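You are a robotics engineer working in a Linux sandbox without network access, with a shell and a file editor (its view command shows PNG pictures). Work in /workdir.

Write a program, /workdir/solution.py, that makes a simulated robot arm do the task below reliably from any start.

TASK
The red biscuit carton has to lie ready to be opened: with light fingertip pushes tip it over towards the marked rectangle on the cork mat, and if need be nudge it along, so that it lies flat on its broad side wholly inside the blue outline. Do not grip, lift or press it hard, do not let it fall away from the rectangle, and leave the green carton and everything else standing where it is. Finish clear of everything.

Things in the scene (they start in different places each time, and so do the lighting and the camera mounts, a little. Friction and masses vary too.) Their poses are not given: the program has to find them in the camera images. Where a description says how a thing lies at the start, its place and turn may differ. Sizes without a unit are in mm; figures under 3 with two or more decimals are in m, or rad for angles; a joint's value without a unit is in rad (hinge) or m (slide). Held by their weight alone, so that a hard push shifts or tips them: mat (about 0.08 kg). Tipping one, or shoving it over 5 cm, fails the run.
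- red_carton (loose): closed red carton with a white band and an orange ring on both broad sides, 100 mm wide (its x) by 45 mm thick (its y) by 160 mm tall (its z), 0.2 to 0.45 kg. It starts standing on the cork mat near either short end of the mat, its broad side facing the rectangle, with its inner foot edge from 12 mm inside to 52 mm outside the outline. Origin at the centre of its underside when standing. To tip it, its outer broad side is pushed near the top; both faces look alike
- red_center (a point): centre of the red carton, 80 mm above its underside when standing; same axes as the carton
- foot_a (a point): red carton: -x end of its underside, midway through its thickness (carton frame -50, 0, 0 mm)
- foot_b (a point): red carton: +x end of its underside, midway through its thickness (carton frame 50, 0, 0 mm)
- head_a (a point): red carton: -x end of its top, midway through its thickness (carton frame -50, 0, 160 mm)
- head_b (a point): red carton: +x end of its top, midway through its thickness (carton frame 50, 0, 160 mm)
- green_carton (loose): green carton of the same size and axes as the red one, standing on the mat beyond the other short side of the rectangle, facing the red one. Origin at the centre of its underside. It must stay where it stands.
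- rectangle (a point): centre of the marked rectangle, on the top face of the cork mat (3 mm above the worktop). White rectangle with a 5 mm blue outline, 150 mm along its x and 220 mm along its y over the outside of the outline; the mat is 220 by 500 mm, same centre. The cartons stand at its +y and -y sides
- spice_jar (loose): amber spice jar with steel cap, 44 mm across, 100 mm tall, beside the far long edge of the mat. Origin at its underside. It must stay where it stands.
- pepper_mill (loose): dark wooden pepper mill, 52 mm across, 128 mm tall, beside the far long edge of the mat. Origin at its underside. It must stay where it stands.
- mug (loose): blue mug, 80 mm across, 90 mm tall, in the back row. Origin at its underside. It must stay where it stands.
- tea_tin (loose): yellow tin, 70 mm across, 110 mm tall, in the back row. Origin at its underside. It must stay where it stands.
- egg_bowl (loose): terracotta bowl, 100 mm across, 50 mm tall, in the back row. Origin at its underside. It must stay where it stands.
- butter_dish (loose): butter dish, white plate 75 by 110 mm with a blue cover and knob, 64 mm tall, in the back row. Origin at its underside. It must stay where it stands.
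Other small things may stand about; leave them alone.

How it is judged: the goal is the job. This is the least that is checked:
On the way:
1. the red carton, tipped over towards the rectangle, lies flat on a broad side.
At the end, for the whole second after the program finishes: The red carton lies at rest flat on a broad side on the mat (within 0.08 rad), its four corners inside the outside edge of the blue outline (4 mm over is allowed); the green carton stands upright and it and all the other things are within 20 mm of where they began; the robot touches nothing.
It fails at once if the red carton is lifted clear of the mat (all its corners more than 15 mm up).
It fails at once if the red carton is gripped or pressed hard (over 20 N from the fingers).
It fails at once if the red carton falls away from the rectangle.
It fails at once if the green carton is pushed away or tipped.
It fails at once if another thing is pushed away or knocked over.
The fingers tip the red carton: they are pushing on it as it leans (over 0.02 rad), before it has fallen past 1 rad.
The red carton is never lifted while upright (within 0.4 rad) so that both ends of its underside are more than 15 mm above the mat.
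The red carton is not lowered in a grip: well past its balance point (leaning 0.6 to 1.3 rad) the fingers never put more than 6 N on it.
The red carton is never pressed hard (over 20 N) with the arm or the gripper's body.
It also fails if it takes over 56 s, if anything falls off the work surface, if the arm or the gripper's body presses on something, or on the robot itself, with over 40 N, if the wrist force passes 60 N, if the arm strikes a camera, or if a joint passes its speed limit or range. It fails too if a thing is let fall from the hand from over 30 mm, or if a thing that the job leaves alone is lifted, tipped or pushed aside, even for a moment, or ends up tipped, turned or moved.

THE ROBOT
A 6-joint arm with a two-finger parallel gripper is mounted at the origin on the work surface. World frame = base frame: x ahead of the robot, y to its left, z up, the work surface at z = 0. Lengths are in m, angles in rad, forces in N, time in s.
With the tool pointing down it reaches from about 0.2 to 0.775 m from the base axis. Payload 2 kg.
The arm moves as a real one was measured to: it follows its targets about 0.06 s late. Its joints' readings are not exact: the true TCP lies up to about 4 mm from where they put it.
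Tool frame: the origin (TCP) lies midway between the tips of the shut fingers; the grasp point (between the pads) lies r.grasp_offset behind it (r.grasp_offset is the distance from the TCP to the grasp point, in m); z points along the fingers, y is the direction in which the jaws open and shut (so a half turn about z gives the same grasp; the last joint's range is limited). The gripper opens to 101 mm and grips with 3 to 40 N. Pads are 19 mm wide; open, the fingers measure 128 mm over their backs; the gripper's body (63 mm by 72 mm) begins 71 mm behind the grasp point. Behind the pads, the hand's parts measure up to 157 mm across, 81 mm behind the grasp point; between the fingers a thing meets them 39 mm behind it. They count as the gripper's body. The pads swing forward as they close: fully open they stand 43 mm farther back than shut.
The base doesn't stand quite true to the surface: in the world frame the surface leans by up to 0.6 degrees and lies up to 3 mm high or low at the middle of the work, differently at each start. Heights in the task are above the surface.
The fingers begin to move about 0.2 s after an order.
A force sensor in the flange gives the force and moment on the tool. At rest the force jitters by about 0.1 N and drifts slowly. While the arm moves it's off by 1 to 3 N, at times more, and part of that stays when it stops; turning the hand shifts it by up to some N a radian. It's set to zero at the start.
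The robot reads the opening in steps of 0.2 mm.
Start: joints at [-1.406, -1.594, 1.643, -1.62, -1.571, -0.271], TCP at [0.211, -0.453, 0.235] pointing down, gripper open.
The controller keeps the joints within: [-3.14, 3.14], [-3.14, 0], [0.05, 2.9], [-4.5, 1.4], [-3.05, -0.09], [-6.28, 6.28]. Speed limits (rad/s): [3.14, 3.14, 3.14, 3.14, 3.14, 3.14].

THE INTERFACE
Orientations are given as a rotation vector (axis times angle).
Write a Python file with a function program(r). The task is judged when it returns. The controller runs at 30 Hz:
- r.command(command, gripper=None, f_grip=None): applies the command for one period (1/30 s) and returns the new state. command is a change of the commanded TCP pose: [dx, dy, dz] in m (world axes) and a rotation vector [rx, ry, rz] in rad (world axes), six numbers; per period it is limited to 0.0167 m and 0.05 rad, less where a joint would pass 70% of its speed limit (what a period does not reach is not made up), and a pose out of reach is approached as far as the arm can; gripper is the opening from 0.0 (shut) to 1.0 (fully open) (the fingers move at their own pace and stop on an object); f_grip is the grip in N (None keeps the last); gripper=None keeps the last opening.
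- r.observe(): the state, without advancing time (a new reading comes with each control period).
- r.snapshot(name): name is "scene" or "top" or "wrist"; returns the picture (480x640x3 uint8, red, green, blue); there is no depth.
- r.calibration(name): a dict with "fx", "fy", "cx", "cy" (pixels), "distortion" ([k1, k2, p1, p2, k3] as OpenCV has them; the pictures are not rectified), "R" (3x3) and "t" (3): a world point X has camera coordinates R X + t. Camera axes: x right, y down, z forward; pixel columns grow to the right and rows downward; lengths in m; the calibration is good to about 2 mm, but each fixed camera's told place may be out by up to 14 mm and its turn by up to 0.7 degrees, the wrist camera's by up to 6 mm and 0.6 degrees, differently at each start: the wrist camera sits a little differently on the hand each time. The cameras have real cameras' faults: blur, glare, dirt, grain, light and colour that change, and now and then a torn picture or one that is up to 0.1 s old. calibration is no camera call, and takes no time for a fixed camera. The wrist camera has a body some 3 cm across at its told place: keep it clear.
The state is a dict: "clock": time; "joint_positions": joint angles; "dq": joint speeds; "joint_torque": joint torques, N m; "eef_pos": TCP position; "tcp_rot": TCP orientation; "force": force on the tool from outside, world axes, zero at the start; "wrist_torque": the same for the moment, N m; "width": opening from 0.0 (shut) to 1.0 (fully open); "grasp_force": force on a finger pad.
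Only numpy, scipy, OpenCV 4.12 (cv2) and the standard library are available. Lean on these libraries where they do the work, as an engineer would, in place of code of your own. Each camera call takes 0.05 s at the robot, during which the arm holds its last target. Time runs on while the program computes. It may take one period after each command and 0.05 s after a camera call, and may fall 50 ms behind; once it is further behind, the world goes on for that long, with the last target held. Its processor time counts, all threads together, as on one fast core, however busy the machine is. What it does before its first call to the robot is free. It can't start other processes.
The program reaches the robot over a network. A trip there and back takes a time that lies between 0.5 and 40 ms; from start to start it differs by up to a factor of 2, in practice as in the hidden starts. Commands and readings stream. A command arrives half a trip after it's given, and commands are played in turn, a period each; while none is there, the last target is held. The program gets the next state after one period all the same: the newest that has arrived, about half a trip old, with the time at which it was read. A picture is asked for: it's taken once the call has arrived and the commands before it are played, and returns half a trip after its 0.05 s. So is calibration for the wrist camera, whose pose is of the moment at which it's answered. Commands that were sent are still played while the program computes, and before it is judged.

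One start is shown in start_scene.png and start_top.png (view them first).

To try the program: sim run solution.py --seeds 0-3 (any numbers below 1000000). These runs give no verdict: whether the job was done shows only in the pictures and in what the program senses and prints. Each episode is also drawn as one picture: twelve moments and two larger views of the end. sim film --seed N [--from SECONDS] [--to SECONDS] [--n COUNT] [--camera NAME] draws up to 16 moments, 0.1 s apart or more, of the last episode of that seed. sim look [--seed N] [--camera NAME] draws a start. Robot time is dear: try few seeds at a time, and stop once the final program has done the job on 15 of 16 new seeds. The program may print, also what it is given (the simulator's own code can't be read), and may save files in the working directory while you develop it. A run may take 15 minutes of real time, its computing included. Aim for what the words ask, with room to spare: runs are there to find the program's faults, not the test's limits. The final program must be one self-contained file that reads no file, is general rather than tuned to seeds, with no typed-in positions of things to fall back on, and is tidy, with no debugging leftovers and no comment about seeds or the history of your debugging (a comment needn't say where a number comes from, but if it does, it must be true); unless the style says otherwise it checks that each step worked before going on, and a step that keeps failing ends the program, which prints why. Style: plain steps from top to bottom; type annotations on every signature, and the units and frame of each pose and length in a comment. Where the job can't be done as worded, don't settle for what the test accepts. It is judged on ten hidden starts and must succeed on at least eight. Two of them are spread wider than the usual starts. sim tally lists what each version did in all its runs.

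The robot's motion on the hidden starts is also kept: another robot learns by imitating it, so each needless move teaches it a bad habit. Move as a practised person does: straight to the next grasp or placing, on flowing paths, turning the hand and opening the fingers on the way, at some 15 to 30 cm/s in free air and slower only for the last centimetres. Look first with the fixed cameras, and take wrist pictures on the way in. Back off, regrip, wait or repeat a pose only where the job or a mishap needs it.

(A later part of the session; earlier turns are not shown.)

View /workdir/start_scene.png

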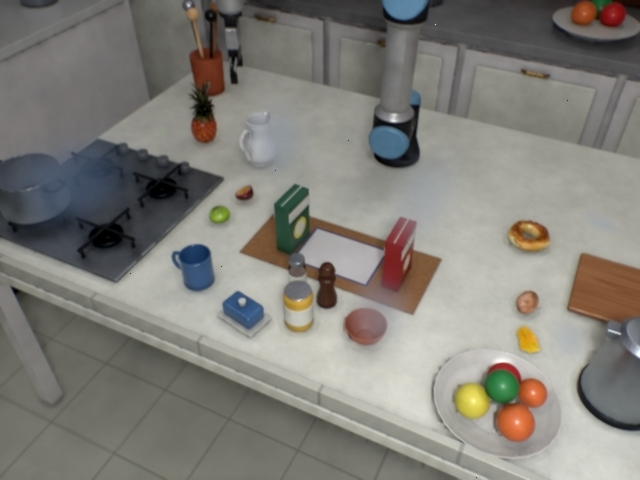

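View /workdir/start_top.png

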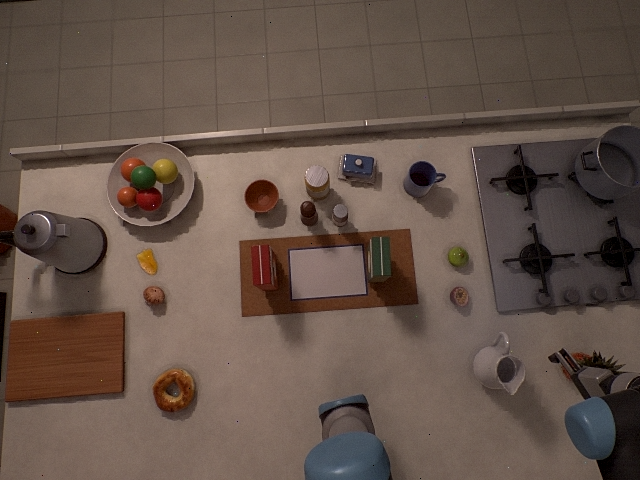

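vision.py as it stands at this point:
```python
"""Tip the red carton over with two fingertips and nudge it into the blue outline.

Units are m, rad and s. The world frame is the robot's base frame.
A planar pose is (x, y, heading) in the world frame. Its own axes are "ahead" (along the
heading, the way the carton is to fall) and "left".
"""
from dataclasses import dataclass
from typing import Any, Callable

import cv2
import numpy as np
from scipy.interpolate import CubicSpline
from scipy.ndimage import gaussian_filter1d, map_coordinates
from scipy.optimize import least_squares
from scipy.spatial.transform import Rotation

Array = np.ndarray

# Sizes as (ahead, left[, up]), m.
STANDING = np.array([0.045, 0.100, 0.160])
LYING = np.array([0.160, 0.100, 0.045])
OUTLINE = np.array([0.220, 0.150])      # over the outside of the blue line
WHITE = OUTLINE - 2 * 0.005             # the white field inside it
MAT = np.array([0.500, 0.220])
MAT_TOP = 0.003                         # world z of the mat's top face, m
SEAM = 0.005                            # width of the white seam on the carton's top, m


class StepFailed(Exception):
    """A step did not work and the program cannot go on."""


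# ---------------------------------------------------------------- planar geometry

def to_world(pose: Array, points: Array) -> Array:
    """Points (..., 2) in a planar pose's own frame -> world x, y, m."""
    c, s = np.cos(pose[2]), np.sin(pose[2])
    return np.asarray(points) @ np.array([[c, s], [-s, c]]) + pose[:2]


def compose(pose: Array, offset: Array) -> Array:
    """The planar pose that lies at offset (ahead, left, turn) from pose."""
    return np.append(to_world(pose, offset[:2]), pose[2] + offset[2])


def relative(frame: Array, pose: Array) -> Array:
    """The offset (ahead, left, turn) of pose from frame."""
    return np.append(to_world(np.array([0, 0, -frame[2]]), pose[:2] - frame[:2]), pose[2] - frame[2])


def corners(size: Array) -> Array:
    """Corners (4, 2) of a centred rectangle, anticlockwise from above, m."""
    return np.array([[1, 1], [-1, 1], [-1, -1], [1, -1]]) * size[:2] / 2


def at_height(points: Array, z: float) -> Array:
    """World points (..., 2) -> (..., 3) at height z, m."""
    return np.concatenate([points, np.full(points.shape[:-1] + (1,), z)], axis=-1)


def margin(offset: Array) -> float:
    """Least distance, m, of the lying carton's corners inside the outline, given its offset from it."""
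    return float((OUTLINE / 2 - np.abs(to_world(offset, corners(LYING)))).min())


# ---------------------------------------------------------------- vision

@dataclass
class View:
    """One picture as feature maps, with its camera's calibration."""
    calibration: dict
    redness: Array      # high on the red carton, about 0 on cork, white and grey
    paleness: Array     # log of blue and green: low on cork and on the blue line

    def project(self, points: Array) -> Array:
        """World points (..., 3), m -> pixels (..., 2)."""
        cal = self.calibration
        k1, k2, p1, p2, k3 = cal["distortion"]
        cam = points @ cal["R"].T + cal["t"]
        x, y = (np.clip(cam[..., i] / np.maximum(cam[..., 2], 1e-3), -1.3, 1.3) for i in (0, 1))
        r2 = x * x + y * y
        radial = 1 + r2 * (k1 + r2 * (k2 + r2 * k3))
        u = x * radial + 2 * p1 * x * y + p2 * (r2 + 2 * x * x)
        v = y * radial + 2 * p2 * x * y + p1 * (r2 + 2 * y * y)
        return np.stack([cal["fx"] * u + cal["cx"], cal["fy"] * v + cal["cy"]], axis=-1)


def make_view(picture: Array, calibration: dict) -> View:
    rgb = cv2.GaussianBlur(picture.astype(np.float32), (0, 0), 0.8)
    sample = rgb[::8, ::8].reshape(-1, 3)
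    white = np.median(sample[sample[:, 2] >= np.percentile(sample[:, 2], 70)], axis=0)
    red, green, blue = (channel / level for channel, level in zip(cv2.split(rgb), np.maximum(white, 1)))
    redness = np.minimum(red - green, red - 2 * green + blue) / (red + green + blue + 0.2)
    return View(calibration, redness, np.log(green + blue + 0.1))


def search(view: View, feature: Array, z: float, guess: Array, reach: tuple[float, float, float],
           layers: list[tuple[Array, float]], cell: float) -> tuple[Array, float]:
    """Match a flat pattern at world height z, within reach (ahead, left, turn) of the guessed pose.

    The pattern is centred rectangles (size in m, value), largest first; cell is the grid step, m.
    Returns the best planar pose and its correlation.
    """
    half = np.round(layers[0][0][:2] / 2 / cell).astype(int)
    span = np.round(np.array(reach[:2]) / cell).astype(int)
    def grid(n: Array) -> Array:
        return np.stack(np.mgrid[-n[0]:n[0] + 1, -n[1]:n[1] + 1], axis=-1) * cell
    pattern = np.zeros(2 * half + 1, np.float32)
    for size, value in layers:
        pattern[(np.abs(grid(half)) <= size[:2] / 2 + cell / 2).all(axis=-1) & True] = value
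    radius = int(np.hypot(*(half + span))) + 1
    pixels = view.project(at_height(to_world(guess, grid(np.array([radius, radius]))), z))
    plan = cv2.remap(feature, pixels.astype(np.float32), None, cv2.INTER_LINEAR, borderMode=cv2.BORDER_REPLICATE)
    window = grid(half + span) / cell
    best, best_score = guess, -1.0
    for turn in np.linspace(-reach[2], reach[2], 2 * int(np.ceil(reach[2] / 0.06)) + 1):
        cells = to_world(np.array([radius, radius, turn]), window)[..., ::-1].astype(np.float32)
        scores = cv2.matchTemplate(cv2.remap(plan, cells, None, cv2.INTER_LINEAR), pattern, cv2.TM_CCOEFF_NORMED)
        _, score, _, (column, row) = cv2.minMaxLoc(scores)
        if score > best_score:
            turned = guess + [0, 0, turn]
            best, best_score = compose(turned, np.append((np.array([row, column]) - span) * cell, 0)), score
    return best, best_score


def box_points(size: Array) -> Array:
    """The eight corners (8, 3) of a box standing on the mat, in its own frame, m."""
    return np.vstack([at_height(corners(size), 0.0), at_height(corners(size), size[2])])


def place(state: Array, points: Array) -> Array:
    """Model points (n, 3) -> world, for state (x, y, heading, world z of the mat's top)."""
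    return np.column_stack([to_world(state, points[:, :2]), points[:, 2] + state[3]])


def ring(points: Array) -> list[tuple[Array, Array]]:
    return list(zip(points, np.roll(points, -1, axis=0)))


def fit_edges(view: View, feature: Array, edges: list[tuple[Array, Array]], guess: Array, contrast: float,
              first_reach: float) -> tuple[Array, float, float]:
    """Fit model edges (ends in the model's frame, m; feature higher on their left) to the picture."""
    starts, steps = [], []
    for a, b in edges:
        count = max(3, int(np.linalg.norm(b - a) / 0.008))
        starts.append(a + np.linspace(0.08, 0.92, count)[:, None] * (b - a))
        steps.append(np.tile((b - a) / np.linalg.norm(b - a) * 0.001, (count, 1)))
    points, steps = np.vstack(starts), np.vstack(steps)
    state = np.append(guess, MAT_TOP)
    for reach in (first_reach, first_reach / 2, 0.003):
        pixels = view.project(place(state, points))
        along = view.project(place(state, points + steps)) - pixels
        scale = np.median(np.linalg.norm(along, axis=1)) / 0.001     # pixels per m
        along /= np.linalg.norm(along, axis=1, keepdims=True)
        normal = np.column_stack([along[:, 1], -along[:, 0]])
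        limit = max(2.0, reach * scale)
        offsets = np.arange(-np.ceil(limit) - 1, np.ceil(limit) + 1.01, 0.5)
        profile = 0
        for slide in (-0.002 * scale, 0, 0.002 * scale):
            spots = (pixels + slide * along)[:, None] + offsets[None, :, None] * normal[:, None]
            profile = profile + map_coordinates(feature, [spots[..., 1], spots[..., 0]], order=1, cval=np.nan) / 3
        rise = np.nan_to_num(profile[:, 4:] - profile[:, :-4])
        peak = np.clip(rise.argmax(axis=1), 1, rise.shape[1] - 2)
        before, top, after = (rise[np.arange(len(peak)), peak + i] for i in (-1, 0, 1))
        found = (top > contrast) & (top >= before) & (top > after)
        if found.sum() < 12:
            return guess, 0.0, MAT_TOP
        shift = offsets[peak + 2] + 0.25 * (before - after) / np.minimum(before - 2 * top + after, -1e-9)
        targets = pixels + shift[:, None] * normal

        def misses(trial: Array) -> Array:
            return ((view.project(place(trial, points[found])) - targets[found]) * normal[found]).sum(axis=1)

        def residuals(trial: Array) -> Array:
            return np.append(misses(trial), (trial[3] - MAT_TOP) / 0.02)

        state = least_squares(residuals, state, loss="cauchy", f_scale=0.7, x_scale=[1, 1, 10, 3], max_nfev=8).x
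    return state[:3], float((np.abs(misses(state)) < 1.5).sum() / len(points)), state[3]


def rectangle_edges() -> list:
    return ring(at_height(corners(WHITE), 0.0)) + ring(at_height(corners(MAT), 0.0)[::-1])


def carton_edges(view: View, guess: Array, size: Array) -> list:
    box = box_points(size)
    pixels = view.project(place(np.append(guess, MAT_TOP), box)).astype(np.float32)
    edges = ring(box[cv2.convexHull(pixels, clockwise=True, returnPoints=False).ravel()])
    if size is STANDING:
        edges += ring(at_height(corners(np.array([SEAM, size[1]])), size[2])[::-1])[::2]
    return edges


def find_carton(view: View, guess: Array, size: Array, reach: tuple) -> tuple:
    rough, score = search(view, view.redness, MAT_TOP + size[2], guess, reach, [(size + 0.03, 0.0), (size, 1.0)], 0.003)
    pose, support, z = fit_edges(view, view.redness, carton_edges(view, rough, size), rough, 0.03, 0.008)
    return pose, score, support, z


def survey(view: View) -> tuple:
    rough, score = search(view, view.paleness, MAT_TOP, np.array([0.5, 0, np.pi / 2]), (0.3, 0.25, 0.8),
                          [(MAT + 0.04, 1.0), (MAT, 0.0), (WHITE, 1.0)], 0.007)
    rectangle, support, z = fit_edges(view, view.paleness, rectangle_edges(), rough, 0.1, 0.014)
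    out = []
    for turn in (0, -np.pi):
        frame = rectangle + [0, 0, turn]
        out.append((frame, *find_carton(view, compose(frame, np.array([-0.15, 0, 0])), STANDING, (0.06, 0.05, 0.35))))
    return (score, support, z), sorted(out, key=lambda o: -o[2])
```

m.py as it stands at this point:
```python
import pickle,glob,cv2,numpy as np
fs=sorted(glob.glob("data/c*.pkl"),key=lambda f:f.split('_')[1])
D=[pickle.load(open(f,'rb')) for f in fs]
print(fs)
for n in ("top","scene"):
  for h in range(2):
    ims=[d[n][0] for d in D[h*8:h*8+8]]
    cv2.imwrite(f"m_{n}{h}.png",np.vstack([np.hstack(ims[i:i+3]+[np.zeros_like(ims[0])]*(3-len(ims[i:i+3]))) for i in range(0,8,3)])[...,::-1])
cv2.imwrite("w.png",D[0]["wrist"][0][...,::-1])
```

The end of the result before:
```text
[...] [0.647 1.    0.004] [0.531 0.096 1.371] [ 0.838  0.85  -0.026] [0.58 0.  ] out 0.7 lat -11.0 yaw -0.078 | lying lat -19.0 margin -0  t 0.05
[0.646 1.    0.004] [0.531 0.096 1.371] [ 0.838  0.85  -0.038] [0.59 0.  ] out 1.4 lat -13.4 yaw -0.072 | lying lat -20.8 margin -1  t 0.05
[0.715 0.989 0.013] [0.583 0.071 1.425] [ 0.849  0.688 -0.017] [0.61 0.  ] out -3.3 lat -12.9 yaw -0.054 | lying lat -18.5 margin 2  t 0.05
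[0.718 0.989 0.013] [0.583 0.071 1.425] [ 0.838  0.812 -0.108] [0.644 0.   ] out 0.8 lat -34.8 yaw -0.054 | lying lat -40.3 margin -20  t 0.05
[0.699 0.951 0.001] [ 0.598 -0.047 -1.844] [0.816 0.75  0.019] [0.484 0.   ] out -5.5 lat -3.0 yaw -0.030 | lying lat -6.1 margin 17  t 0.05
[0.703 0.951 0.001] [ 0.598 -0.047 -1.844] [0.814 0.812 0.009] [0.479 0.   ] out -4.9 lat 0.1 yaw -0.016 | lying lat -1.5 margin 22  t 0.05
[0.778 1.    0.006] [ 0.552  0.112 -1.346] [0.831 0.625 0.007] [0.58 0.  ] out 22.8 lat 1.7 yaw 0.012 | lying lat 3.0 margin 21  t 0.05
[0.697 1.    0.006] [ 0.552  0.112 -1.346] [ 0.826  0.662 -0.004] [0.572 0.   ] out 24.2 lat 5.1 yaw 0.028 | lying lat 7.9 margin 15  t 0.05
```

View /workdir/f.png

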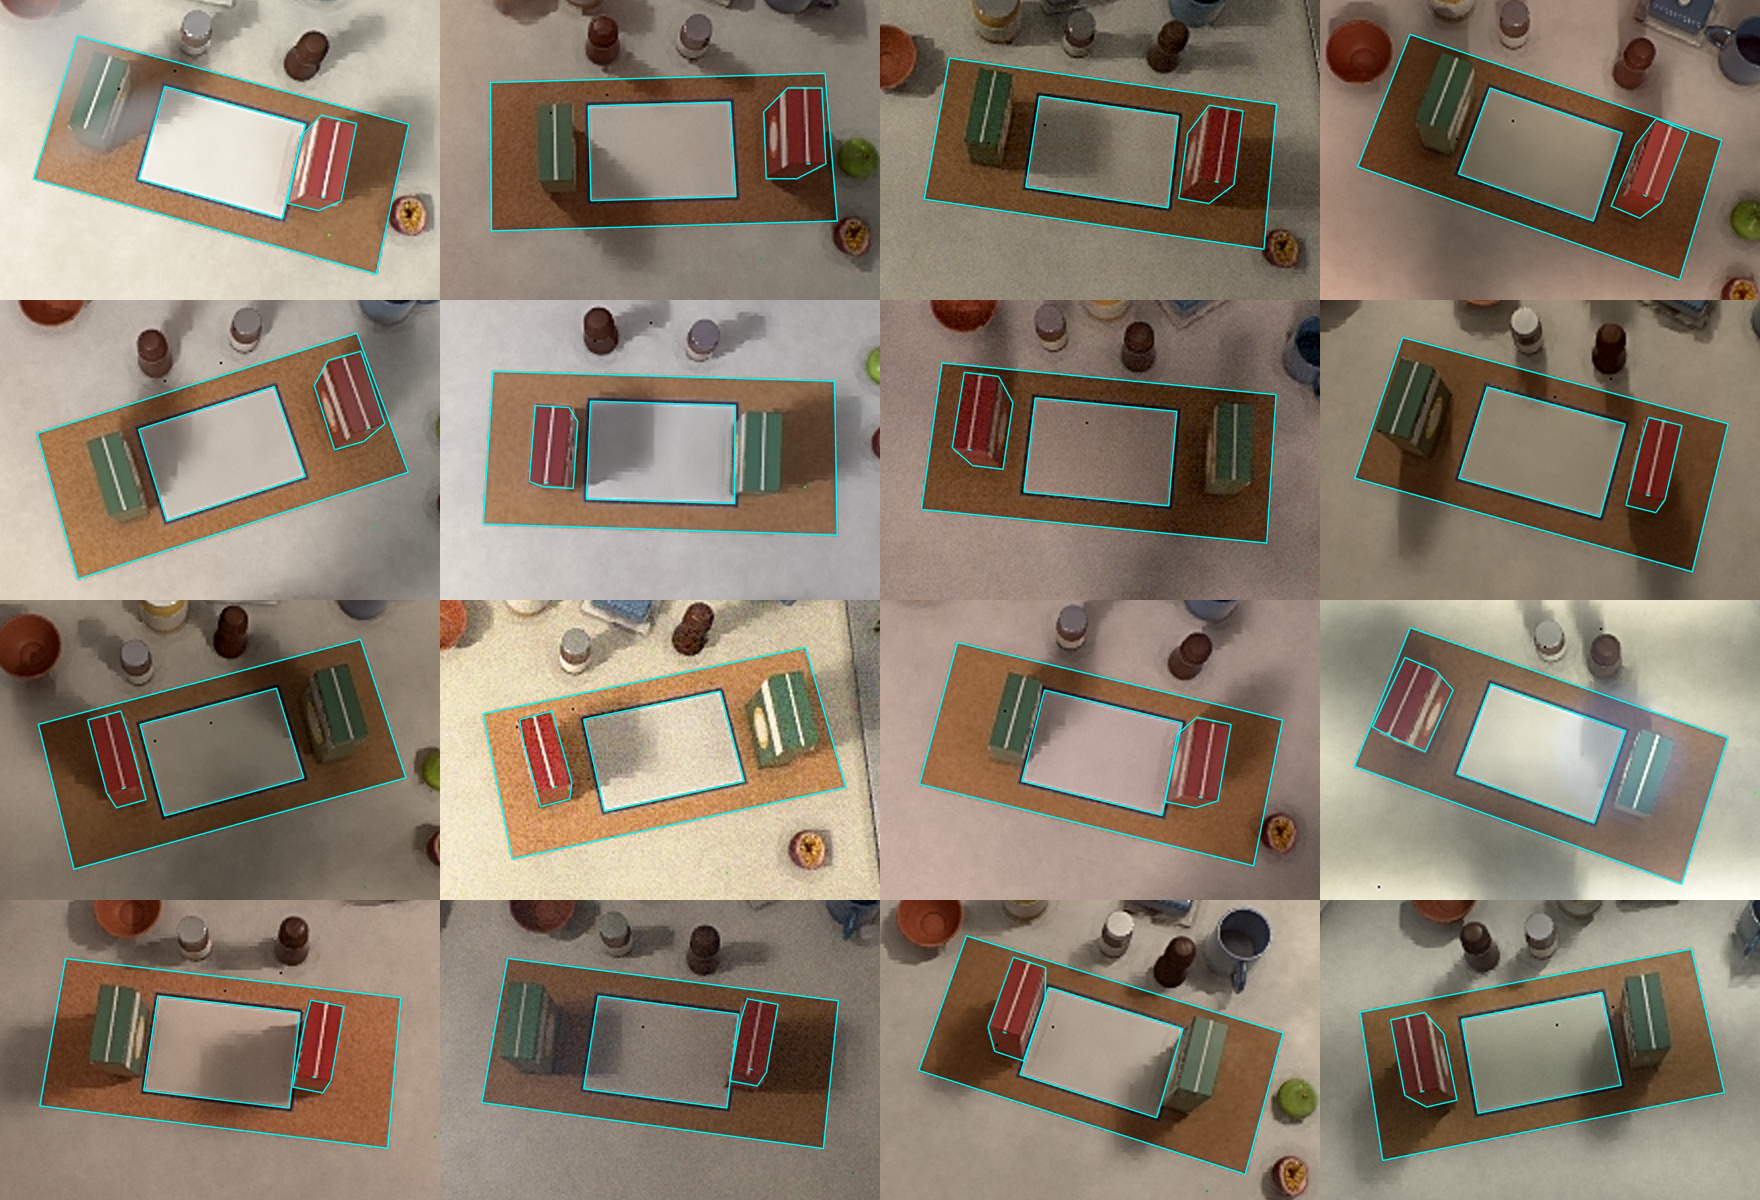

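```bash
cd /workdir; cat > k.py <<'E'
import numpy as np
from scipy.optimize import least_squares
from scipy.spatial.transform import Rotation as Ro
def fk(q,L=0):
    a=[0,-.425,-.3922,0,0,0];d=[.1625,0,0,.1333,.0997,.0996+L];al=[np.pi/2,0,0,np.pi/2,-np.pi/2,0]
    T=np.diag([-1.,-1,1,1])
    for i in range(6):
        c,s,ca,sa=np.cos(q[i]),np.sin(q[i]),np.cos(al[i]),np.sin(al[i])
        T=T@np.array([[c,-s*ca,s*sa,a[i]*c],[s,c*ca,-c*sa,a[i]*s],[0,sa,ca,d[i]],[0,0,0,1]])
    return T
q0=np.array([-1.406292,-1.593912,1.6434,-1.6203,-1.5708,-0.271308])
T=fk(q0);print(T.round(3)); L=T[2,3]-.235; print(L)
off=Ro.from_matrix(T[:3,:3]).inv()*Ro.from_rotvec([2.64914,-1.68866,0])
def ik(p,h,t):
    R=Ro.from_euler("ZYX",[h,-t,np.pi])
    def f(q):
        T=fk(q,L);return np.r_[T[:3,3]-p,(Ro.from_matrix(T[:3,:3])*off*R.inv()).as_rotvec()*.3]
    r=least_squares(f,[0,-1.2,1.2,-1.57,-1.57,0]);return r.x.round(2),round(np.abs(r.fun).max(),4)
for c,h in(((.6,.12),-1.92),((.63,.15),-2.0),((.6,-.13),1.92),((.43,-.13),1.2)):
  for b,z,t in((.245,.2,.1),(.245,.2,.3),(.215,.145,.15),(.16,.145,.3),(.195,.025,.3)):
    p=np.r_[np.array(c)-b*np.array([np.cos(h),np.sin(h)]),z];print(c,b,z,t,np.hypot(*p[:2]).round(3),ik(p,h,t))
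E
python3 k.py
```

```text
[[-0.907 -0.422 -0.     0.21 ]
 [-0.422  0.907 -0.    -0.453]
 [ 0.    -0.    -1.     0.468]
 [ 0.     0.     0.     1.   ]]
0.23338674945525278
(0.6, 0.12) 0.245 0.2 0.1 0.768 (array([ 0.33, -0.8 ,  0.62, -1.33, -1.65,  2.26]), np.float64(0.0))
(0.6, 0.12) 0.245 0.2 0.3 0.768 (array([ 0.39, -0.48,  0.  , -0.9 , -1.79,  2.33]), np.float64(0.0036))
(0.6, 0.12) 0.215 0.145 0.15 0.747 (array([ 0.32, -0.85,  0.85, -1.47, -1.69,  2.24]), np.float64(0.0))
(0.6, 0.12) 0.16 0.145 0.3 0.708 (array([ 0.31, -0.86,  0.87, -1.39, -1.81,  2.26]), np.float64(0.0))
(0.6, 0.12) 0.195 0.025 0.3 0.732 (array([ 0.35, -0.74,  0.97, -1.6 , -1.8 ,  2.29]), np.float64(0.0))
(0.63, 0.15) 0.245 0.2 0.1 0.821 (array([ 0.34, -0.47,  0.  , -1.05, -1.64,  2.34]), np.float64(0.0047))
(0.63, 0.15) 0.245 0.2 0.3 0.821 (array([ 0.38, -0.46,  0.  , -1.  , -1.77,  2.39]), np.float64(0.0269))
(0.63, 0.15) 0.215 0.145 0.15 0.798 (array([ 0.33, -0.64,  0.46, -1.29, -1.68,  2.33]), np.float64(0.0))
(0.63, 0.15) 0.16 0.145 0.3 0.757 (array([ 0.32, -0.66,  0.5 , -1.21, -1.79,  2.34]), np.float64(0.0))
(0.63, 0.15) 0.195 0.025 0.3 0.783 (array([ 0.35, -0.56,  0.62, -1.42, -1.78,  2.37]), np.float64(0.0))
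(0.6, -0.13) 0.245 0.2 0.1 0.773 (array([-0.68, -0.78,  0.57, -1.28, -1.52, -2.6 ]), np.float64(0.0))
(0.6, -0.13) 0.245 0.2 0.3 0.773 (array([-0.72, -0.48, -0.  , -0.85, -1.42, -2.66]), np.float64(0.0071))
(0.6, -0.13) 0.215 0.145 0.15 0.751 (array([-0.67, -0.83,  0.81, -1.42, -1.49, -2.6 ]), np.float64(0.0))
(0.6, -0.13) 0.16 0.145 0.3 0.712 (array([-0.67, -0.84,  0.82, -1.29, -1.41, -2.61]), np.float64(0.0))
(0.6, -0.13) 0.195 0.025 0.3 0.737 (array([-0.69, -0.73,  0.92, -1.51, -1.42, -2.63]), np.float64(0.0))
(0.43, -0.13) 0.245 0.2 0.1 0.495 (array([-1.13, -1.56,  1.69, -1.63, -1.5 , -2.34]), np.float64(0.0))
(0.43, -0.13) 0.245 0.2 0.3 0.495 (array([-1.22, -1.47,  1.59, -1.46, -1.37, -2.44]), np.float64(0.0))
(0.43, -0.13) 0.215 0.145 0.15 0.483 (array([-1.11, -1.55,  1.82, -1.73, -1.46, -2.32]), np.float64(0.0))
(0.43, -0.13) 0.16 0.145 0.3 0.465 (array([-1.1 , -1.55,  1.82, -1.64, -1.35, -2.33]), np.float64(0.0))
(0.43, -0.13) 0.195 0.025 0.3 0.476 (array([-1.16, -1.39,  1.98, -1.94, -1.36, -2.38]), np.float64(0.0))
```

```bash
cd /workdir; cat > solution.py <<'E'
"""Tip the red carton over with two fingertips and nudge it into the blue outline.

Units are m, rad, s and N. The world frame is the robot's base frame.
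A planar pose is (x, y, heading) in the world frame. Its own axes are "ahead" (along the heading,
the way the carton is to fall) and "left". An offset is (ahead, left, turn) from a planar pose.
A hand pose is the TCP's (x, y, z, heading, lean) in the world frame: the heading is that of the
tool's x axis, the wrist camera's side, and the lean puts the fingertips ahead of the wrist.
"""
from dataclasses import dataclass, replace
from typing import Any

import cv2
import numpy as np
from scipy.ndimage import convolve1d, map_coordinates
from scipy.optimize import least_squares
from scipy.spatial.transform import Rotation

Array = np.ndarray
Edge = tuple[Array, Array]              # two ends (3,) in a thing's own frame, m

# Sizes as (ahead, left[, up]), m.
STANDING = np.array([0.045, 0.100, 0.160])
LYING = np.array([0.160, 0.100, 0.045])
OUTLINE = np.array([0.220, 0.150])      # over the outside of the blue line
WHITE = OUTLINE - 2 * 0.005             # the white field inside the line
MAT = np.array([0.500, 0.220])
MAT_TOP = 0.003                         # world z of the mat's top face, m
SEAM = 0.005                            # width of the white seam along the carton's top, m

# The hand.
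OPENING = 0.5                           # two fingertips this far apart keep the carton square
FINGER_SPREAD = 0.028                   # from the hand's middle to where a fingertip bears, m
TIP = np.array([0.0095, -0.008])        # a fingertip's leading edge at OPENING: tool x and z, m
LOOK_LEAN, PUSH_LEAN = 0.1, 0.3         # rad
REACH = 0.775                           # from the base axis, m
PERIOD = 1 / 30                         # s
FAST, NEAR, PUSH = 0.28, 0.16, 0.06     # speeds in free air, beside the carton and on it, m/s
TURN_SPEED = 1.4                        # rad/s
BLEND = 11                              # periods over which speed changes and corners are rounded
FORCE_LIMIT = 12.0                      # N

# The pushes; heights are above the mat, m.
LOOK_HEIGHT = 0.205                     # clear of both cartons while they stand
TIP_HEIGHT = 0.140
NUDGE_HEIGHT = 0.024
CHECK_HEIGHT = 0.170
RUN_UP = 0.018                          # the fingertips come down this far short of the carton, m
TOPPLE = 0.40                           # the carton is pushed to this lean; it balances at 0.27 rad
GOOD_MARGIN = 0.010                     # corners this far inside the outline need no nudge, m
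TRIES = 3


class StepFailed(Exception):
    """A step did not work and the program cannot go on."""


# ---------------------------------------------------------------- planar geometry

def to_world(pose: Array, points: Array) -> Array:
    """Points (..., 2) in a planar pose's own frame -> world x, y, m."""
    c, s = np.cos(pose[2]), np.sin(pose[2])
    return points @ np.array([[c, s], [-s, c]]) + pose[:2]


def compose(pose: Array, offset: Array | tuple[float, float, float]) -> Array:
    """The planar pose that lies at an offset from pose."""
    return np.append(to_world(pose, np.asarray(offset)[:2]), pose[2] + offset[2])


def relative(frame: Array, pose: Array) -> Array:
    """The offset of one planar pose from another, the frame."""
    return np.append(to_world(np.array([0, 0, -frame[2]]), pose[:2] - frame[:2]), pose[2] - frame[2])


def corners(size: Array, z: float) -> Array:
    """Corners (4, 3) of a centred rectangle at height z, anticlockwise from above, m."""
    return np.column_stack([np.array([[1, 1], [-1, 1], [-1, -1], [1, -1]]) * size[:2] / 2, np.full(4, z)])


def ring(points: Array) -> list[Edge]:
    """The edges of the closed polygon through points (n, 3)."""
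    return list(zip(points, np.roll(points, -1, axis=0)))


def margins(offset: Array) -> tuple[Array, Array]:
    """How far the lying carton is inside the outline's ends and sides, m, at offsets (3, ...) from it."""
    c, s = np.cos(offset[2]), np.abs(np.sin(offset[2]))
    return ((OUTLINE[0] - c * LYING[0] - s * LYING[1]) / 2 - np.abs(offset[0]),
            (OUTLINE[1] - c * LYING[1] - s * LYING[0]) / 2 - np.abs(offset[1]))


# ---------------------------------------------------------------- vision

@dataclass
class View:
    """One picture as two feature maps, with its camera's calibration."""
    calibration: dict[str, Any]
    redness: Array                      # high on the red carton, about 0 on cork, white and grey
    paleness: Array                     # high on white and on the worktop, low on cork and the blue line

    def project(self, points: Array) -> Array:
        """World points (..., 3), m -> pixels (..., 2)."""
        cal = self.calibration
        k1, k2, p1, p2, k3 = cal["distortion"]
        cam = points @ cal["R"].T + cal["t"]
        x, y = (np.clip(cam[..., i] / np.maximum(cam[..., 2], 1e-3), -1.3, 1.3) for i in (0, 1))
        r2 = x * x + y * y
        radial = 1 + r2 * (k1 + r2 * (k2 + r2 * k3))
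        u = x * radial + 2 * p1 * x * y + p2 * (r2 + 2 * x * x)
        v = y * radial + 2 * p2 * x * y + p1 * (r2 + 2 * y * y)
        return np.stack([cal["fx"] * u + cal["cx"], cal["fy"] * v + cal["cy"]], axis=-1)


@dataclass
class Fit:
    """Where a thing was found in a picture."""
    pose: Array                         # planar pose of its centre
    floor: float                        # world z of the mat's top as this camera sees it, m
    support: float = 0.0                # share of its edges in view that the picture bears out

    def place(self, points: Array) -> Array:
        """Points (..., 3) in the thing's own frame -> world, m."""
        return np.concatenate([to_world(self.pose, points[..., :2]), points[..., 2:] + self.floor], axis=-1)


def take_view(r: Any, camera: str) -> View:
    """Take a picture, balance its colours on its pale parts and make the feature maps."""
    rgb = cv2.GaussianBlur(r.snapshot(camera).astype(np.float32), (0, 0), 0.8)
    calibration = r.calibration(camera)
    sample = rgb[::8, ::8].reshape(-1, 3)
    white = np.median(sample[sample[:, 2] >= np.percentile(sample[:, 2], 80)], axis=0)
    red, green, blue = (channel / level for channel, level in zip(cv2.split(rgb), np.maximum(white, 1)))
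    redness = np.minimum(red - green, red - 2 * green + blue) / (red + green + blue + 0.2)
    return View(calibration, redness, np.log(green + blue + 0.1))


def grid(half: Array) -> Array:
    """Whole-number points (rows, columns, 2) from -half to half."""
    return np.stack(np.mgrid[-half[0]:half[0] + 1, -half[1]:half[1] + 1], axis=-1).astype(float)


def search(view: View, feature: Array, layers: list[tuple[Array, float]], height: float, guess: Array,
           reach: tuple[float, float, float], cell: float) -> Array:
    """The planar pose, within reach (an offset) of the guess, where a flat pattern matches best.

    The pattern is made of centred rectangles (size in m, value), largest first, and lies at a
    height above the mat, m. It is matched on a plan of that plane with cells of the given size, m.
    """
    half = np.round(layers[0][0][:2] / 2 / cell).astype(int)
    span = np.round(np.array(reach[:2]) / cell).astype(int)
    pattern = np.zeros(2 * half + 1, np.float32)
    for size, value in layers:
        pattern[(np.abs(grid(half)) * cell <= size[:2] / 2 + cell / 4).all(axis=-1)] = value
    radius = int(np.hypot(*(half + span))) + 1
    plane = np.insert(grid(np.array([radius, radius])) * cell, 2, height, axis=-1)
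    pixels = view.project(Fit(guess, MAT_TOP).place(plane)).astype(np.float32)
    plan = cv2.remap(feature, pixels, None, cv2.INTER_LINEAR, borderMode=cv2.BORDER_REPLICATE)
    window = grid(half + span)
    matches = []
    for turn in np.linspace(-reach[2], reach[2], 2 * int(np.ceil(reach[2] / 0.06)) + 1):
        cells = to_world(np.array([radius, radius, turn]), window)[..., ::-1].astype(np.float32)
        turned = cv2.remap(plan, cells, None, cv2.INTER_LINEAR)
        _, score, _, (column, row) = cv2.minMaxLoc(cv2.matchTemplate(turned, pattern - pattern.mean(), cv2.TM_CCORR))
        matches.append((score, turn, (row - span[0]) * cell, (column - span[1]) * cell))
    _, turn, ahead, left = max(matches)
    return compose(compose(guess, (0, 0, turn)), (ahead, left, 0))


def fit_edges(view: View, feature: Array, edges: list[Edge], guess: Fit, contrast: float, reach: float,
              floor_slack: float) -> Fit:
    """Move a thing until its edges lie on steps in the feature, which is higher to each edge's left.

    Steps of at least the given contrast are sought up to reach from the guess, m, and the floor
    may give by about floor_slack, m. What the edges leave open stays as guessed.
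    """
    points, directions = [], []
    for start, end in edges:
        length = np.linalg.norm(end - start)
        shares = np.linspace(0.06, 0.94, max(3, int(length / 0.006)))
        points += [start + share * (end - start) for share in shares]
        directions += [(end - start) / length] * len(shares)
    points, directions = np.array(points), np.array(directions)
    first = np.append(guess.pose, guess.floor)
    slack = np.array([0.01, 0.01, 0.1, floor_slack])

    def pixels_of(state: Array, model: Array) -> Array:
        return view.project(Fit(state[:3], state[3]).place(model))

    def misses(state: Array, model: Array, targets: Array, normals: Array) -> Array:
        across = ((pixels_of(state, model) - targets) * normals).sum(axis=1)
        return np.append(across, (state - first) / slack)

    state, support = first, 0.0
    for limit in (reach, reach / 2, reach / 4):
        pixels = pixels_of(state, points)
        along = pixels_of(state, points + 0.002 * directions) - pixels
        lengths = np.linalg.norm(along, axis=1, keepdims=True)
        normals = along[:, ::-1] * [1, -1] / np.maximum(lengths, 1e-6)
        width = np.ceil(np.clip(limit * np.median(lengths) / 0.002, 2, 25)) + 1
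        offsets = np.arange(-width, width + 0.25, 0.5)
        spots = pixels[:, None] + offsets[:, None] * normals[:, None]
        strips = np.array([spots + side * along[:, None] for side in (-1, 0, 1)])
        profile = map_coordinates(feature, [strips[..., 1], strips[..., 0]], order=1, cval=np.nan).mean(axis=0)
        in_view = np.isfinite(profile[:, len(offsets) // 2])
        rise = np.nan_to_num(profile[:, 4:] - profile[:, :-4])
        peak = np.clip(rise.argmax(axis=1), 1, rise.shape[1] - 2)
        before, top, after = (rise[np.arange(len(peak)), peak + i] for i in (-1, 0, 1))
        found = in_view & (top > contrast) & (top >= before) & (top > after)
        if found.sum() < 20:
            return replace(guess, support=0.0)
        shift = offsets[peak + 2] + 0.25 * (before - after) / np.minimum(before - 2 * top + after, -1e-9)
        data = points[found], (pixels + shift[:, None] * normals)[found], normals[found]
        result = least_squares(misses, state, args=data, loss="soft_l1", f_scale=0.5, x_scale=slack, max_nfev=10)
        state, support = result.x, (np.abs(result.fun[:-4]) < 1.5).sum() / in_view.sum()
    return Fit(state[:3], state[3], float(support))


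def silhouette(view: View, carton: Fit, size: Array) -> Array:
    """The carton's corners (n, 3), in its own frame, m, that bound it in the picture, anticlockwise."""
    box = np.vstack([corners(size, 0.0), corners(size, size[2])])
    pixels = view.project(carton.place(box)).astype(np.float32)
    return box[cv2.convexHull(pixels, clockwise=True, returnPoints=False).ravel()]


def find_carton(view: View, size: Array, guess: Array, reach: tuple[float, float, float], floor_slack: float) -> Fit:
    """Find the red carton, STANDING or LYING, within reach (an offset) of a guessed planar pose."""
    layers = [(size + 0.024, 0.0), (size, 1.0)]
    carton = Fit(search(view, view.redness, layers, size[2], guess, reach, 0.003), MAT_TOP)
    edges = ring(silhouette(view, carton, size))
    if size is STANDING:
        edges += ring(corners(np.array([SEAM, size[1]]), size[2])[::-1])[1::2]
    return fit_edges(view, view.redness, edges, carton, 0.03, 0.008, floor_slack)


def fit_rectangle(view: View, paleness: Array, guess: Fit, floor_slack: float) -> Fit:
    """Fit the white field and the mat's rim, starting from a close guess."""
    edges = ring(corners(WHITE, 0.0)) + ring(corners(MAT, 0.0)[::-1])
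    return fit_edges(view, paleness, edges, guess, 0.1, 0.012, floor_slack)


def refit_rectangle(view: View, rectangle: Array, carton: Fit, size: Array) -> Fit:
    """Fit the rectangle in a wrist picture from its guessed planar pose, skipping what the carton hides."""
    hidden = view.project(carton.place(silhouette(view, carton, size) * [1.04, 1.04, 1]))
    paleness = cv2.fillConvexPoly(view.paleness.copy(), hidden.round().astype(np.int32), np.nan)
    return fit_rectangle(view, paleness, Fit(rectangle, carton.floor), 0.005)


def survey(r: Any) -> tuple[Array, Array]:
    """Planar poses of the rectangle and of the standing carton, from the top camera."""
    in_front = np.array([0.5, 0.0, np.pi / 2])      # the search covers the worktop in front of the arm
    layers = [(MAT + 0.04, 1.0), (MAT, 0.0), (WHITE, 1.0)]
    for _ in range(2 * TRIES):
        view = take_view(r, "top")
        rough = search(view, view.paleness, layers, 0.0, in_front, (0.3, 0.25, 0.8), 0.007)
        rectangle = fit_rectangle(view, view.paleness, Fit(rough, MAT_TOP), 1e-4)
        ends = [compose(rectangle.pose, (0, 0, turn)) for turn in (0, -np.pi)]
        cartons = [find_carton(view, STANDING, compose(end, (-0.155, 0, 0)), (0.06, 0.045, 0.3), 1e-4) for end in ends]
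        end, carton = max(zip(ends, cartons), key=lambda pair: pair[1].support)
        print("DBG survey", rectangle, cartons)
        if rectangle.support > 0.7 and carton.support > 0.5:
            return end, carton.pose
    raise StepFailed("the top camera does not show the rectangle and the standing red carton")


def sight_carton(r: Any, size: Array, guess: Array) -> tuple[View, Fit] | None:
    """Find the carton near a guessed planar pose with the wrist camera; None if it isn't there."""
    for _ in range(TRIES):
        view = take_view(r, "wrist")
        carton = find_carton(view, size, guess, (0.045, 0.04, 0.24), 0.005)
        print("DBG wrist", size[2], carton, relative(guess, carton.pose))
        if carton.support > 0.5 and abs(carton.floor - MAT_TOP) < 0.025:
            return view, carton
    return None


# ---------------------------------------------------------------- motion

def orientation(pose: Array) -> Rotation:
    """The tool's orientation in the world frame for a hand pose."""
    return Rotation.from_euler("ZYX", [pose[3], -pose[4], np.pi])


def fingertips_at(carton: Array, ahead: float, height: float, lean: float) -> Array:
    """The hand pose that has the fingertips square to a planar pose, ahead of it and above the mat, m."""
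    forward = TIP[0] * np.cos(lean) + TIP[1] * np.sin(lean)
    up = TIP[0] * np.sin(lean) - TIP[1] * np.cos(lean)
    x, y, heading = compose(carton, (ahead - forward, 0, 0))
    return np.array([x, y, MAT_TOP + height - up, heading, lean])


class Hand:
    """Streams smooth paths to the arm and keeps the commanded hand pose."""

    def __init__(self, r: Any) -> None:
        self.r = r
        self.pose = self.measured()

    def measured(self) -> Array:
        """The hand pose that the arm reports."""
        state = self.r.observe()
        heading, pitch, _ = Rotation.from_rotvec(state["tcp_rot"]).as_euler("ZYX")
        return np.append(state["eef_pos"], [heading, -pitch])

    def move(self, *legs: tuple[Array, float]) -> None:
        """Flow through (hand pose, speed in m/s) legs with rounded corners and stop at the last."""
        poses, times = [self.pose], [0.0]
        for pose, speed in legs:
            step = pose - poses[-1]
            duration = max(np.linalg.norm(step[:3]) / speed, np.linalg.norm(step[3:]) / TURN_SPEED, PERIOD)
            poses.append(pose)
            times.append(times[-1] + duration)
        ticks = np.arange(1 - BLEND // 2, np.ceil(times[-1] / PERIOD) + BLEND // 2 + 1) * PERIOD
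        path = np.column_stack([np.interp(ticks, times, values) for values in np.transpose(poses)])
        window = np.hanning(BLEND + 2)[1:-1]
        path = convolve1d(path, window / window.sum(), axis=0, mode="nearest")
        unloaded = self.r.observe()["force"]
        for index, pose in enumerate(path):
            force = np.linalg.norm(self.step_to(pose)["force"] - unloaded)
            if force > FORCE_LIMIT:
                for earlier in path[:index][::-1][:2 * BLEND]:
                    self.step_to(earlier)
                raise StepFailed(f"the hand met {force:.0f} N of resistance and backed off")

    def step_to(self, pose: Array) -> dict[str, Any]:
        """Command a hand pose for one period and return the robot's state."""
        turn = (orientation(pose) * orientation(self.pose).inv()).as_rotvec()
        state = self.r.command(np.append(pose[:3] - self.pose[:3], turn), gripper=OPENING)
        self.pose = pose
        return state

    def settle(self, duration: float) -> None:
        """Hold still for a duration, s, so that the next picture is sharp and current."""
        for _ in range(round(duration / PERIOD)):
            self.step_to(self.pose)


# ---------------------------------------------------------------- the job

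def look_at_standing(hand: Hand, carton: Array) -> tuple[View, Fit]:
    """Go above the carton's outer side and find it with the wrist camera; carton is its rough planar pose."""
    above = fingertips_at(carton, -STANDING[0] / 2 - RUN_UP - 0.01, LOOK_HEIGHT, LOOK_LEAN)
    above[:2] *= min(1.0, REACH / np.linalg.norm(above[:2]))
    hand.move((above, FAST))
    hand.settle(0.1)
    sighting = sight_carton(hand.r, STANDING, carton)
    if sighting is None:
        raise StepFailed("the wrist camera does not show the standing red carton")
    return sighting


def tip_over(hand: Hand, carton: Array) -> None:
    """Push the carton, standing at a planar pose, near its top until it is past its balance."""
    def contact(lean: float) -> tuple[float, float]:
        """The pushed point (ahead, up), m, as the carton turns about its inner foot edge."""
        return (STANDING[0] / 2 - STANDING[0] * np.cos(lean) + TIP_HEIGHT * np.sin(lean),
                STANDING[0] * np.sin(lean) + TIP_HEIGHT * np.cos(lean))

    face = -STANDING[0] / 2
    hand.move((fingertips_at(carton, face - RUN_UP, TIP_HEIGHT, LOOK_LEAN), NEAR),
              (fingertips_at(carton, *contact(0.0), 1.5 * LOOK_LEAN), PUSH),
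              (fingertips_at(carton, *contact(TOPPLE), PUSH_LEAN), PUSH))
    hand.settle(0.3)


def plan_nudge(offset: Array) -> Array:
    """The best offset from the rectangle that one push on its foot can bring the lying carton to.

    The carton follows the two fingertips as long as the line of the pushing force passes between
    them, which limits how far it can be steered over a given distance.
    """
    goals = np.mgrid[-0.02:0.02:21j, -0.03:0.03:31j, -0.2:0.2:41j].reshape(3, -1)
    travel, turn = goals[0] - offset[0], goals[2] - offset[2]
    drift = goals[1] - offset[1] - travel * (goals[2] + offset[2]) / 2
    gyration = np.linalg.norm(LYING[:2]) / 2        # its weight rests on its corners at worst
    follows = (np.abs(LYING[0] / 2 * drift + gyration ** 2 * turn) < FINGER_SPREAD * travel) & (np.abs(drift) < 0.35 * travel)
    if not follows.any():
        return offset
    ends, sides = margins(goals)
    merit = np.minimum(ends, sides) + 0.1 * (ends + sides)
    return goals[:, np.where(follows, merit, -np.inf).argmax()]


def nudge(hand: Hand, carton: Array, goal: Array) -> None:
    """Push the lying carton by its foot from one planar pose to another, then rise clear of it."""
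    foot = -LYING[0] / 2
    hand.move((fingertips_at(carton, foot - RUN_UP - 0.005, LYING[2] + 0.02, PUSH_LEAN), NEAR),
              (fingertips_at(carton, foot - RUN_UP, NUDGE_HEIGHT, PUSH_LEAN), NEAR),
              (fingertips_at(carton, foot, NUDGE_HEIGHT, PUSH_LEAN), PUSH),
              (fingertips_at(goal, foot, NUDGE_HEIGHT, PUSH_LEAN), PUSH))
    hand.move((fingertips_at(goal, foot - 0.015, NUDGE_HEIGHT + 0.015, PUSH_LEAN), NEAR),
              (fingertips_at(goal, foot, CHECK_HEIGHT, PUSH_LEAN), FAST))
    hand.settle(0.1)


def lay_carton_down(r: Any) -> float:
    """Do the job; returns how far the carton's corners end up inside the outline, m."""
    hand = Hand(r)

    # 1. Find the rectangle and the carton with the top camera.
    rectangle, standing = survey(r)
    rectangle_offset = relative(standing, rectangle)

    # 2. Find the carton again from close by, tip it, and check that it fell.
    for attempt in range(TRIES):
        view, carton = look_at_standing(hand, standing)
        standing = carton.pose
        if attempt == 0:
            rectangle = compose(standing, rectangle_offset)
        f = refit_rectangle(view, rectangle, carton, STANDING)
        print("DBG rect0", f, relative(rectangle, f.pose), relative(rectangle, standing), hand.measured() - hand.pose)
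        tip_over(hand, standing)
        sighting = sight_carton(r, LYING, compose(standing, ((STANDING[0] + LYING[0]) / 2, 0, 0)))
        if sighting is not None:
            break
    else:
        raise StepFailed("the red carton does not fall over")

    # 3. Measure where it lies in the outline, and nudge it along while that is needed and helps.
    for attempt in range(TRIES + 1):
        view, carton = sighting
        f = refit_rectangle(view, rectangle, carton, LYING)
        print("DBG rect", f, relative(rectangle, f.pose))
        rectangle = f.pose
        offset = relative(rectangle, carton.pose)
        margin = float(min(margins(offset)))
        goal = plan_nudge(offset)
        print("DBG offset", offset, margin, goal, r.observe()["clock"])
        if margin >= GOOD_MARGIN or attempt == TRIES or min(margins(goal)) < margin + 0.004:
            break
        nudge(hand, carton.pose, compose(rectangle, goal))
        sighting = sight_carton(r, LYING, compose(rectangle, goal))
        if sighting is None:
            raise StepFailed("the wrist camera does not show the red carton after the nudge")
    if margin < 0:
        raise StepFailed(f"the red carton stays {-1000 * margin:.0f} mm over the outline")
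    return margin


def program(r: Any) -> None:
    try:
        print(f"Done: the red carton lies {1000 * lay_carton_down(r):.0f} mm inside the outline.")
    except StepFailed as reason:
        print(f"Stopped: {reason}.")
E
cat > wrap.txt <<'E'

_program = program
def program(r):
    import pickle, time, os
    np.set_printoptions(precision=4, suppress=True, linewidth=200)
    log = {"pics": [], "states": []}
    class R:
        def observe(s): return r.observe()
        def command(s, c, **k):
            st = r.command(c, **k); log["states"].append((st, c)); return st
        def snapshot(s, n):
            s.im = r.snapshot(n); return s.im
        def calibration(s, n):
            c = r.calibration(n); log["pics"].append((n, s.im, c, r.observe())); return c
    try: _program(R())
    finally:
        log["end"] = [(n, r.snapshot(n), r.calibration(n)) for n in ("top", "scene")]
        name = f"runs/{time.time():.2f}.pkl"; print(name)
        pickle.dump(log, open(name, "wb"))
E
mkdir -p runs; cat > t2.py <<'E'
import pickle,glob,time
from solution import *
np.set_printoptions(precision=3,suppress=True,linewidth=200)
fs=sorted(glob.glob("data/c*.pkl"),key=lambda f:f.split('_')[1])
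class R:
    def snapshot(s,n): return d[n][k]
    def calibration(s,n): return d[n+"_cal"]
for f in fs:
  d=pickle.load(open(f,'rb'))
  for k in range(3):
    a,b=survey(R()); print(relative(a,b)*[1e3,1e3,1])
E
python3 t2.py | sed -E 's/Fit\(pose=array\([^)]*\), floor=[^,]*,//g' | paste - -
```

```text
DBG survey  support=0.9717514124293786) [ support=0.8538461538461538),  support=0.0)]	[-128.508   -3.072    0.032]
DBG survey  support=0.9689265536723164) [ support=0.8307692307692308),  support=0.0)]	[-128.687   -3.335    0.03 ]
DBG survey  support=0.9745762711864406) [ support=0.8538461538461538),  support=0.0)]	[-128.522   -2.941    0.033]
DBG survey  support=1.0) [ support=0.9076923076923077),  support=0.2692307692307692)]	[-175.568   -3.19    -0.027]
DBG survey  support=1.0) [ support=0.9153846153846154),  support=0.2692307692307692)]	[-175.449   -3.353   -0.03 ]
DBG survey  support=0.9971751412429378) [ support=0.9076923076923077),  support=0.2846153846153846)]	[-175.461   -3.142   -0.031]
DBG survey  support=0.9915254237288136) [ support=0.9076923076923077),  support=0.23076923076923078)]	[-144.912    4.978   -0.029]
DBG survey  support=0.9943502824858758) [ support=0.8846153846153846),  support=0.35384615384615387)]	[-144.661    4.387   -0.024]
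DBG survey  support=0.9887005649717514) [ support=0.8923076923076924),  support=0.0)]	[-144.255    2.586   -0.053]
DBG survey  support=1.0) [ support=0.8153846153846154),  support=0.25384615384615383)]	[-148.045   -8.661   -0.041]
DBG survey  support=1.0) [ support=0.8153846153846154),  support=0.23846153846153847)]	[-148.203   -8.371   -0.057]
DBG survey  support=1.0) [ support=0.7923076923076923),  support=0.25384615384615383)]	[-148.298   -8.242   -0.051]
DBG survey  support=1.0) [ support=0.9230769230769231),  support=0.2846153846153846)]	[-181.571   -2.798   -0.021]
DBG survey  support=1.0) [ support=0.9153846153846154),  support=0.2923076923076923)]	[-181.583   -2.772   -0.02 ]
DBG survey  support=1.0) [ support=0.9307692307692308),  support=0.3384615384615385)]	[-181.579   -2.581   -0.019]
DBG survey  support=0.9519774011299436) [ support=0.2076923076923077),  support=0.6230769230769231)]	[-142.384   -5.963   -0.056]
DBG survey  support=0.9519774011299436) [ support=0.2153846153846154),  support=0.6230769230769231)]	[-142.391   -5.973   -0.056]
DBG survey  support=0.9519774011299436) [ support=0.2153846153846154),  support=0.6230769230769231)]	[-142.355   -5.977   -0.057]
DBG survey  support=1.0) [ support=0.0),  support=0.9)]	[-161.348   11.256   -0.025]
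DBG survey  support=1.0) [ support=0.17692307692307693),  support=0.8307692307692308)]	[-161.523   10.471   -0.019]
DBG survey  support=1.0) [ support=0.0),  support=0.9)]	[-161.5     10.895   -0.029]
DBG survey  support=1.0) [ support=0.9923076923076923),  support=0.0)]	[-156.431   -4.561    0.004]
DBG survey  support=1.0) [ support=1.0),  support=0.0)]	[-156.57    -4.205    0.006]
DBG survey  support=1.0) [ support=1.0),  support=0.0)]	[-156.582   -4.406    0.007]
DBG survey  support=1.0) [ support=0.0),  support=1.0)]	[-147.448    7.586    0.014]
DBG survey  support=1.0) [ support=0.0),  support=1.0)]	[-147.524    7.804    0.011]
DBG survey  support=1.0) [ support=0.0),  support=1.0)]	[-147.379    7.765    0.014]
DBG survey  support=1.0) [ support=0.0),  support=0.9461538461538461)]	[-177.666    4.997    0.013]
DBG survey  support=1.0) [ support=0.0),  support=0.8692307692307693)]	[-177.01     4.632    0.033]
DBG survey  support=1.0) [ support=0.0),  support=0.8692307692307693)]	[-176.219    3.235    0.043]
DBG survey  support=0.9548022598870056) [ support=0.8538461538461538),  support=0.0)]	[-126.26    -1.306    0.042]
DBG survey  support=0.9548022598870056) [ support=0.8846153846153846),  support=0.0)]	[-126.      -1.423    0.037]
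DBG survey  support=0.9548022598870056) [ support=0.8846153846153846),  support=0.0)]	[-126.08    -1.517    0.037]
DBG survey  support=1.0) [ support=0.0),  support=0.8)]	[-178.348   -5.684   -0.056]
DBG survey  support=1.0) [ support=0.0),  support=0.8076923076923077)]	[-178.429   -5.775   -0.053]
DBG survey  support=1.0) [ support=0.0),  support=0.8076923076923077)]	[-178.296   -5.597   -0.054]
DBG survey  support=1.0) [ support=0.9),  support=0.0)]	[-131.653   -5.828   -0.091]
DBG survey  support=1.0) [ support=0.8923076923076924),  support=0.0)]	[-131.583   -6.099   -0.095]
DBG survey  support=1.0) [ support=0.8769230769230769),  support=0.0)]	[-131.494   -6.2     -0.097]
DBG survey  support=0.9858757062146892) [ support=0.8307692307692308),  support=0.2)]	[-125.273   -8.526   -0.124]
DBG survey  support=0.9858757062146892) [ support=0.8692307692307693),  support=0.15384615384615385)]	[-125.037   -8.86    -0.126]
DBG survey  support=0.9858757062146892) [ support=0.9692307692307692),  support=0.2)]	[-126.759   -7.601   -0.084]
DBG survey  support=0.9519774011299436) [ support=0.2),  support=0.8923076923076924)]	[-128.667    1.116   -0.026]
DBG survey  support=0.9519774011299436) [ support=0.19230769230769232),  support=0.9)]	[-128.492    1.717   -0.013]
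DBG survey  support=0.9519774011299436) [ support=0.18461538461538463),  support=0.8384615384615385)]	[-128.804    0.742   -0.031]
DBG survey  support=1.0) [ support=0.15384615384615385),  support=0.7692307692307693)]	[-155.968    2.254    0.017]
DBG survey  support=1.0) [ support=0.15384615384615385),  support=0.7615384615384615)]	[-155.942    3.167    0.023]
DBG survey  support=1.0) [ support=0.15384615384615385),  support=0.6384615384615384)]	[-156.091    1.609    0.013]
```

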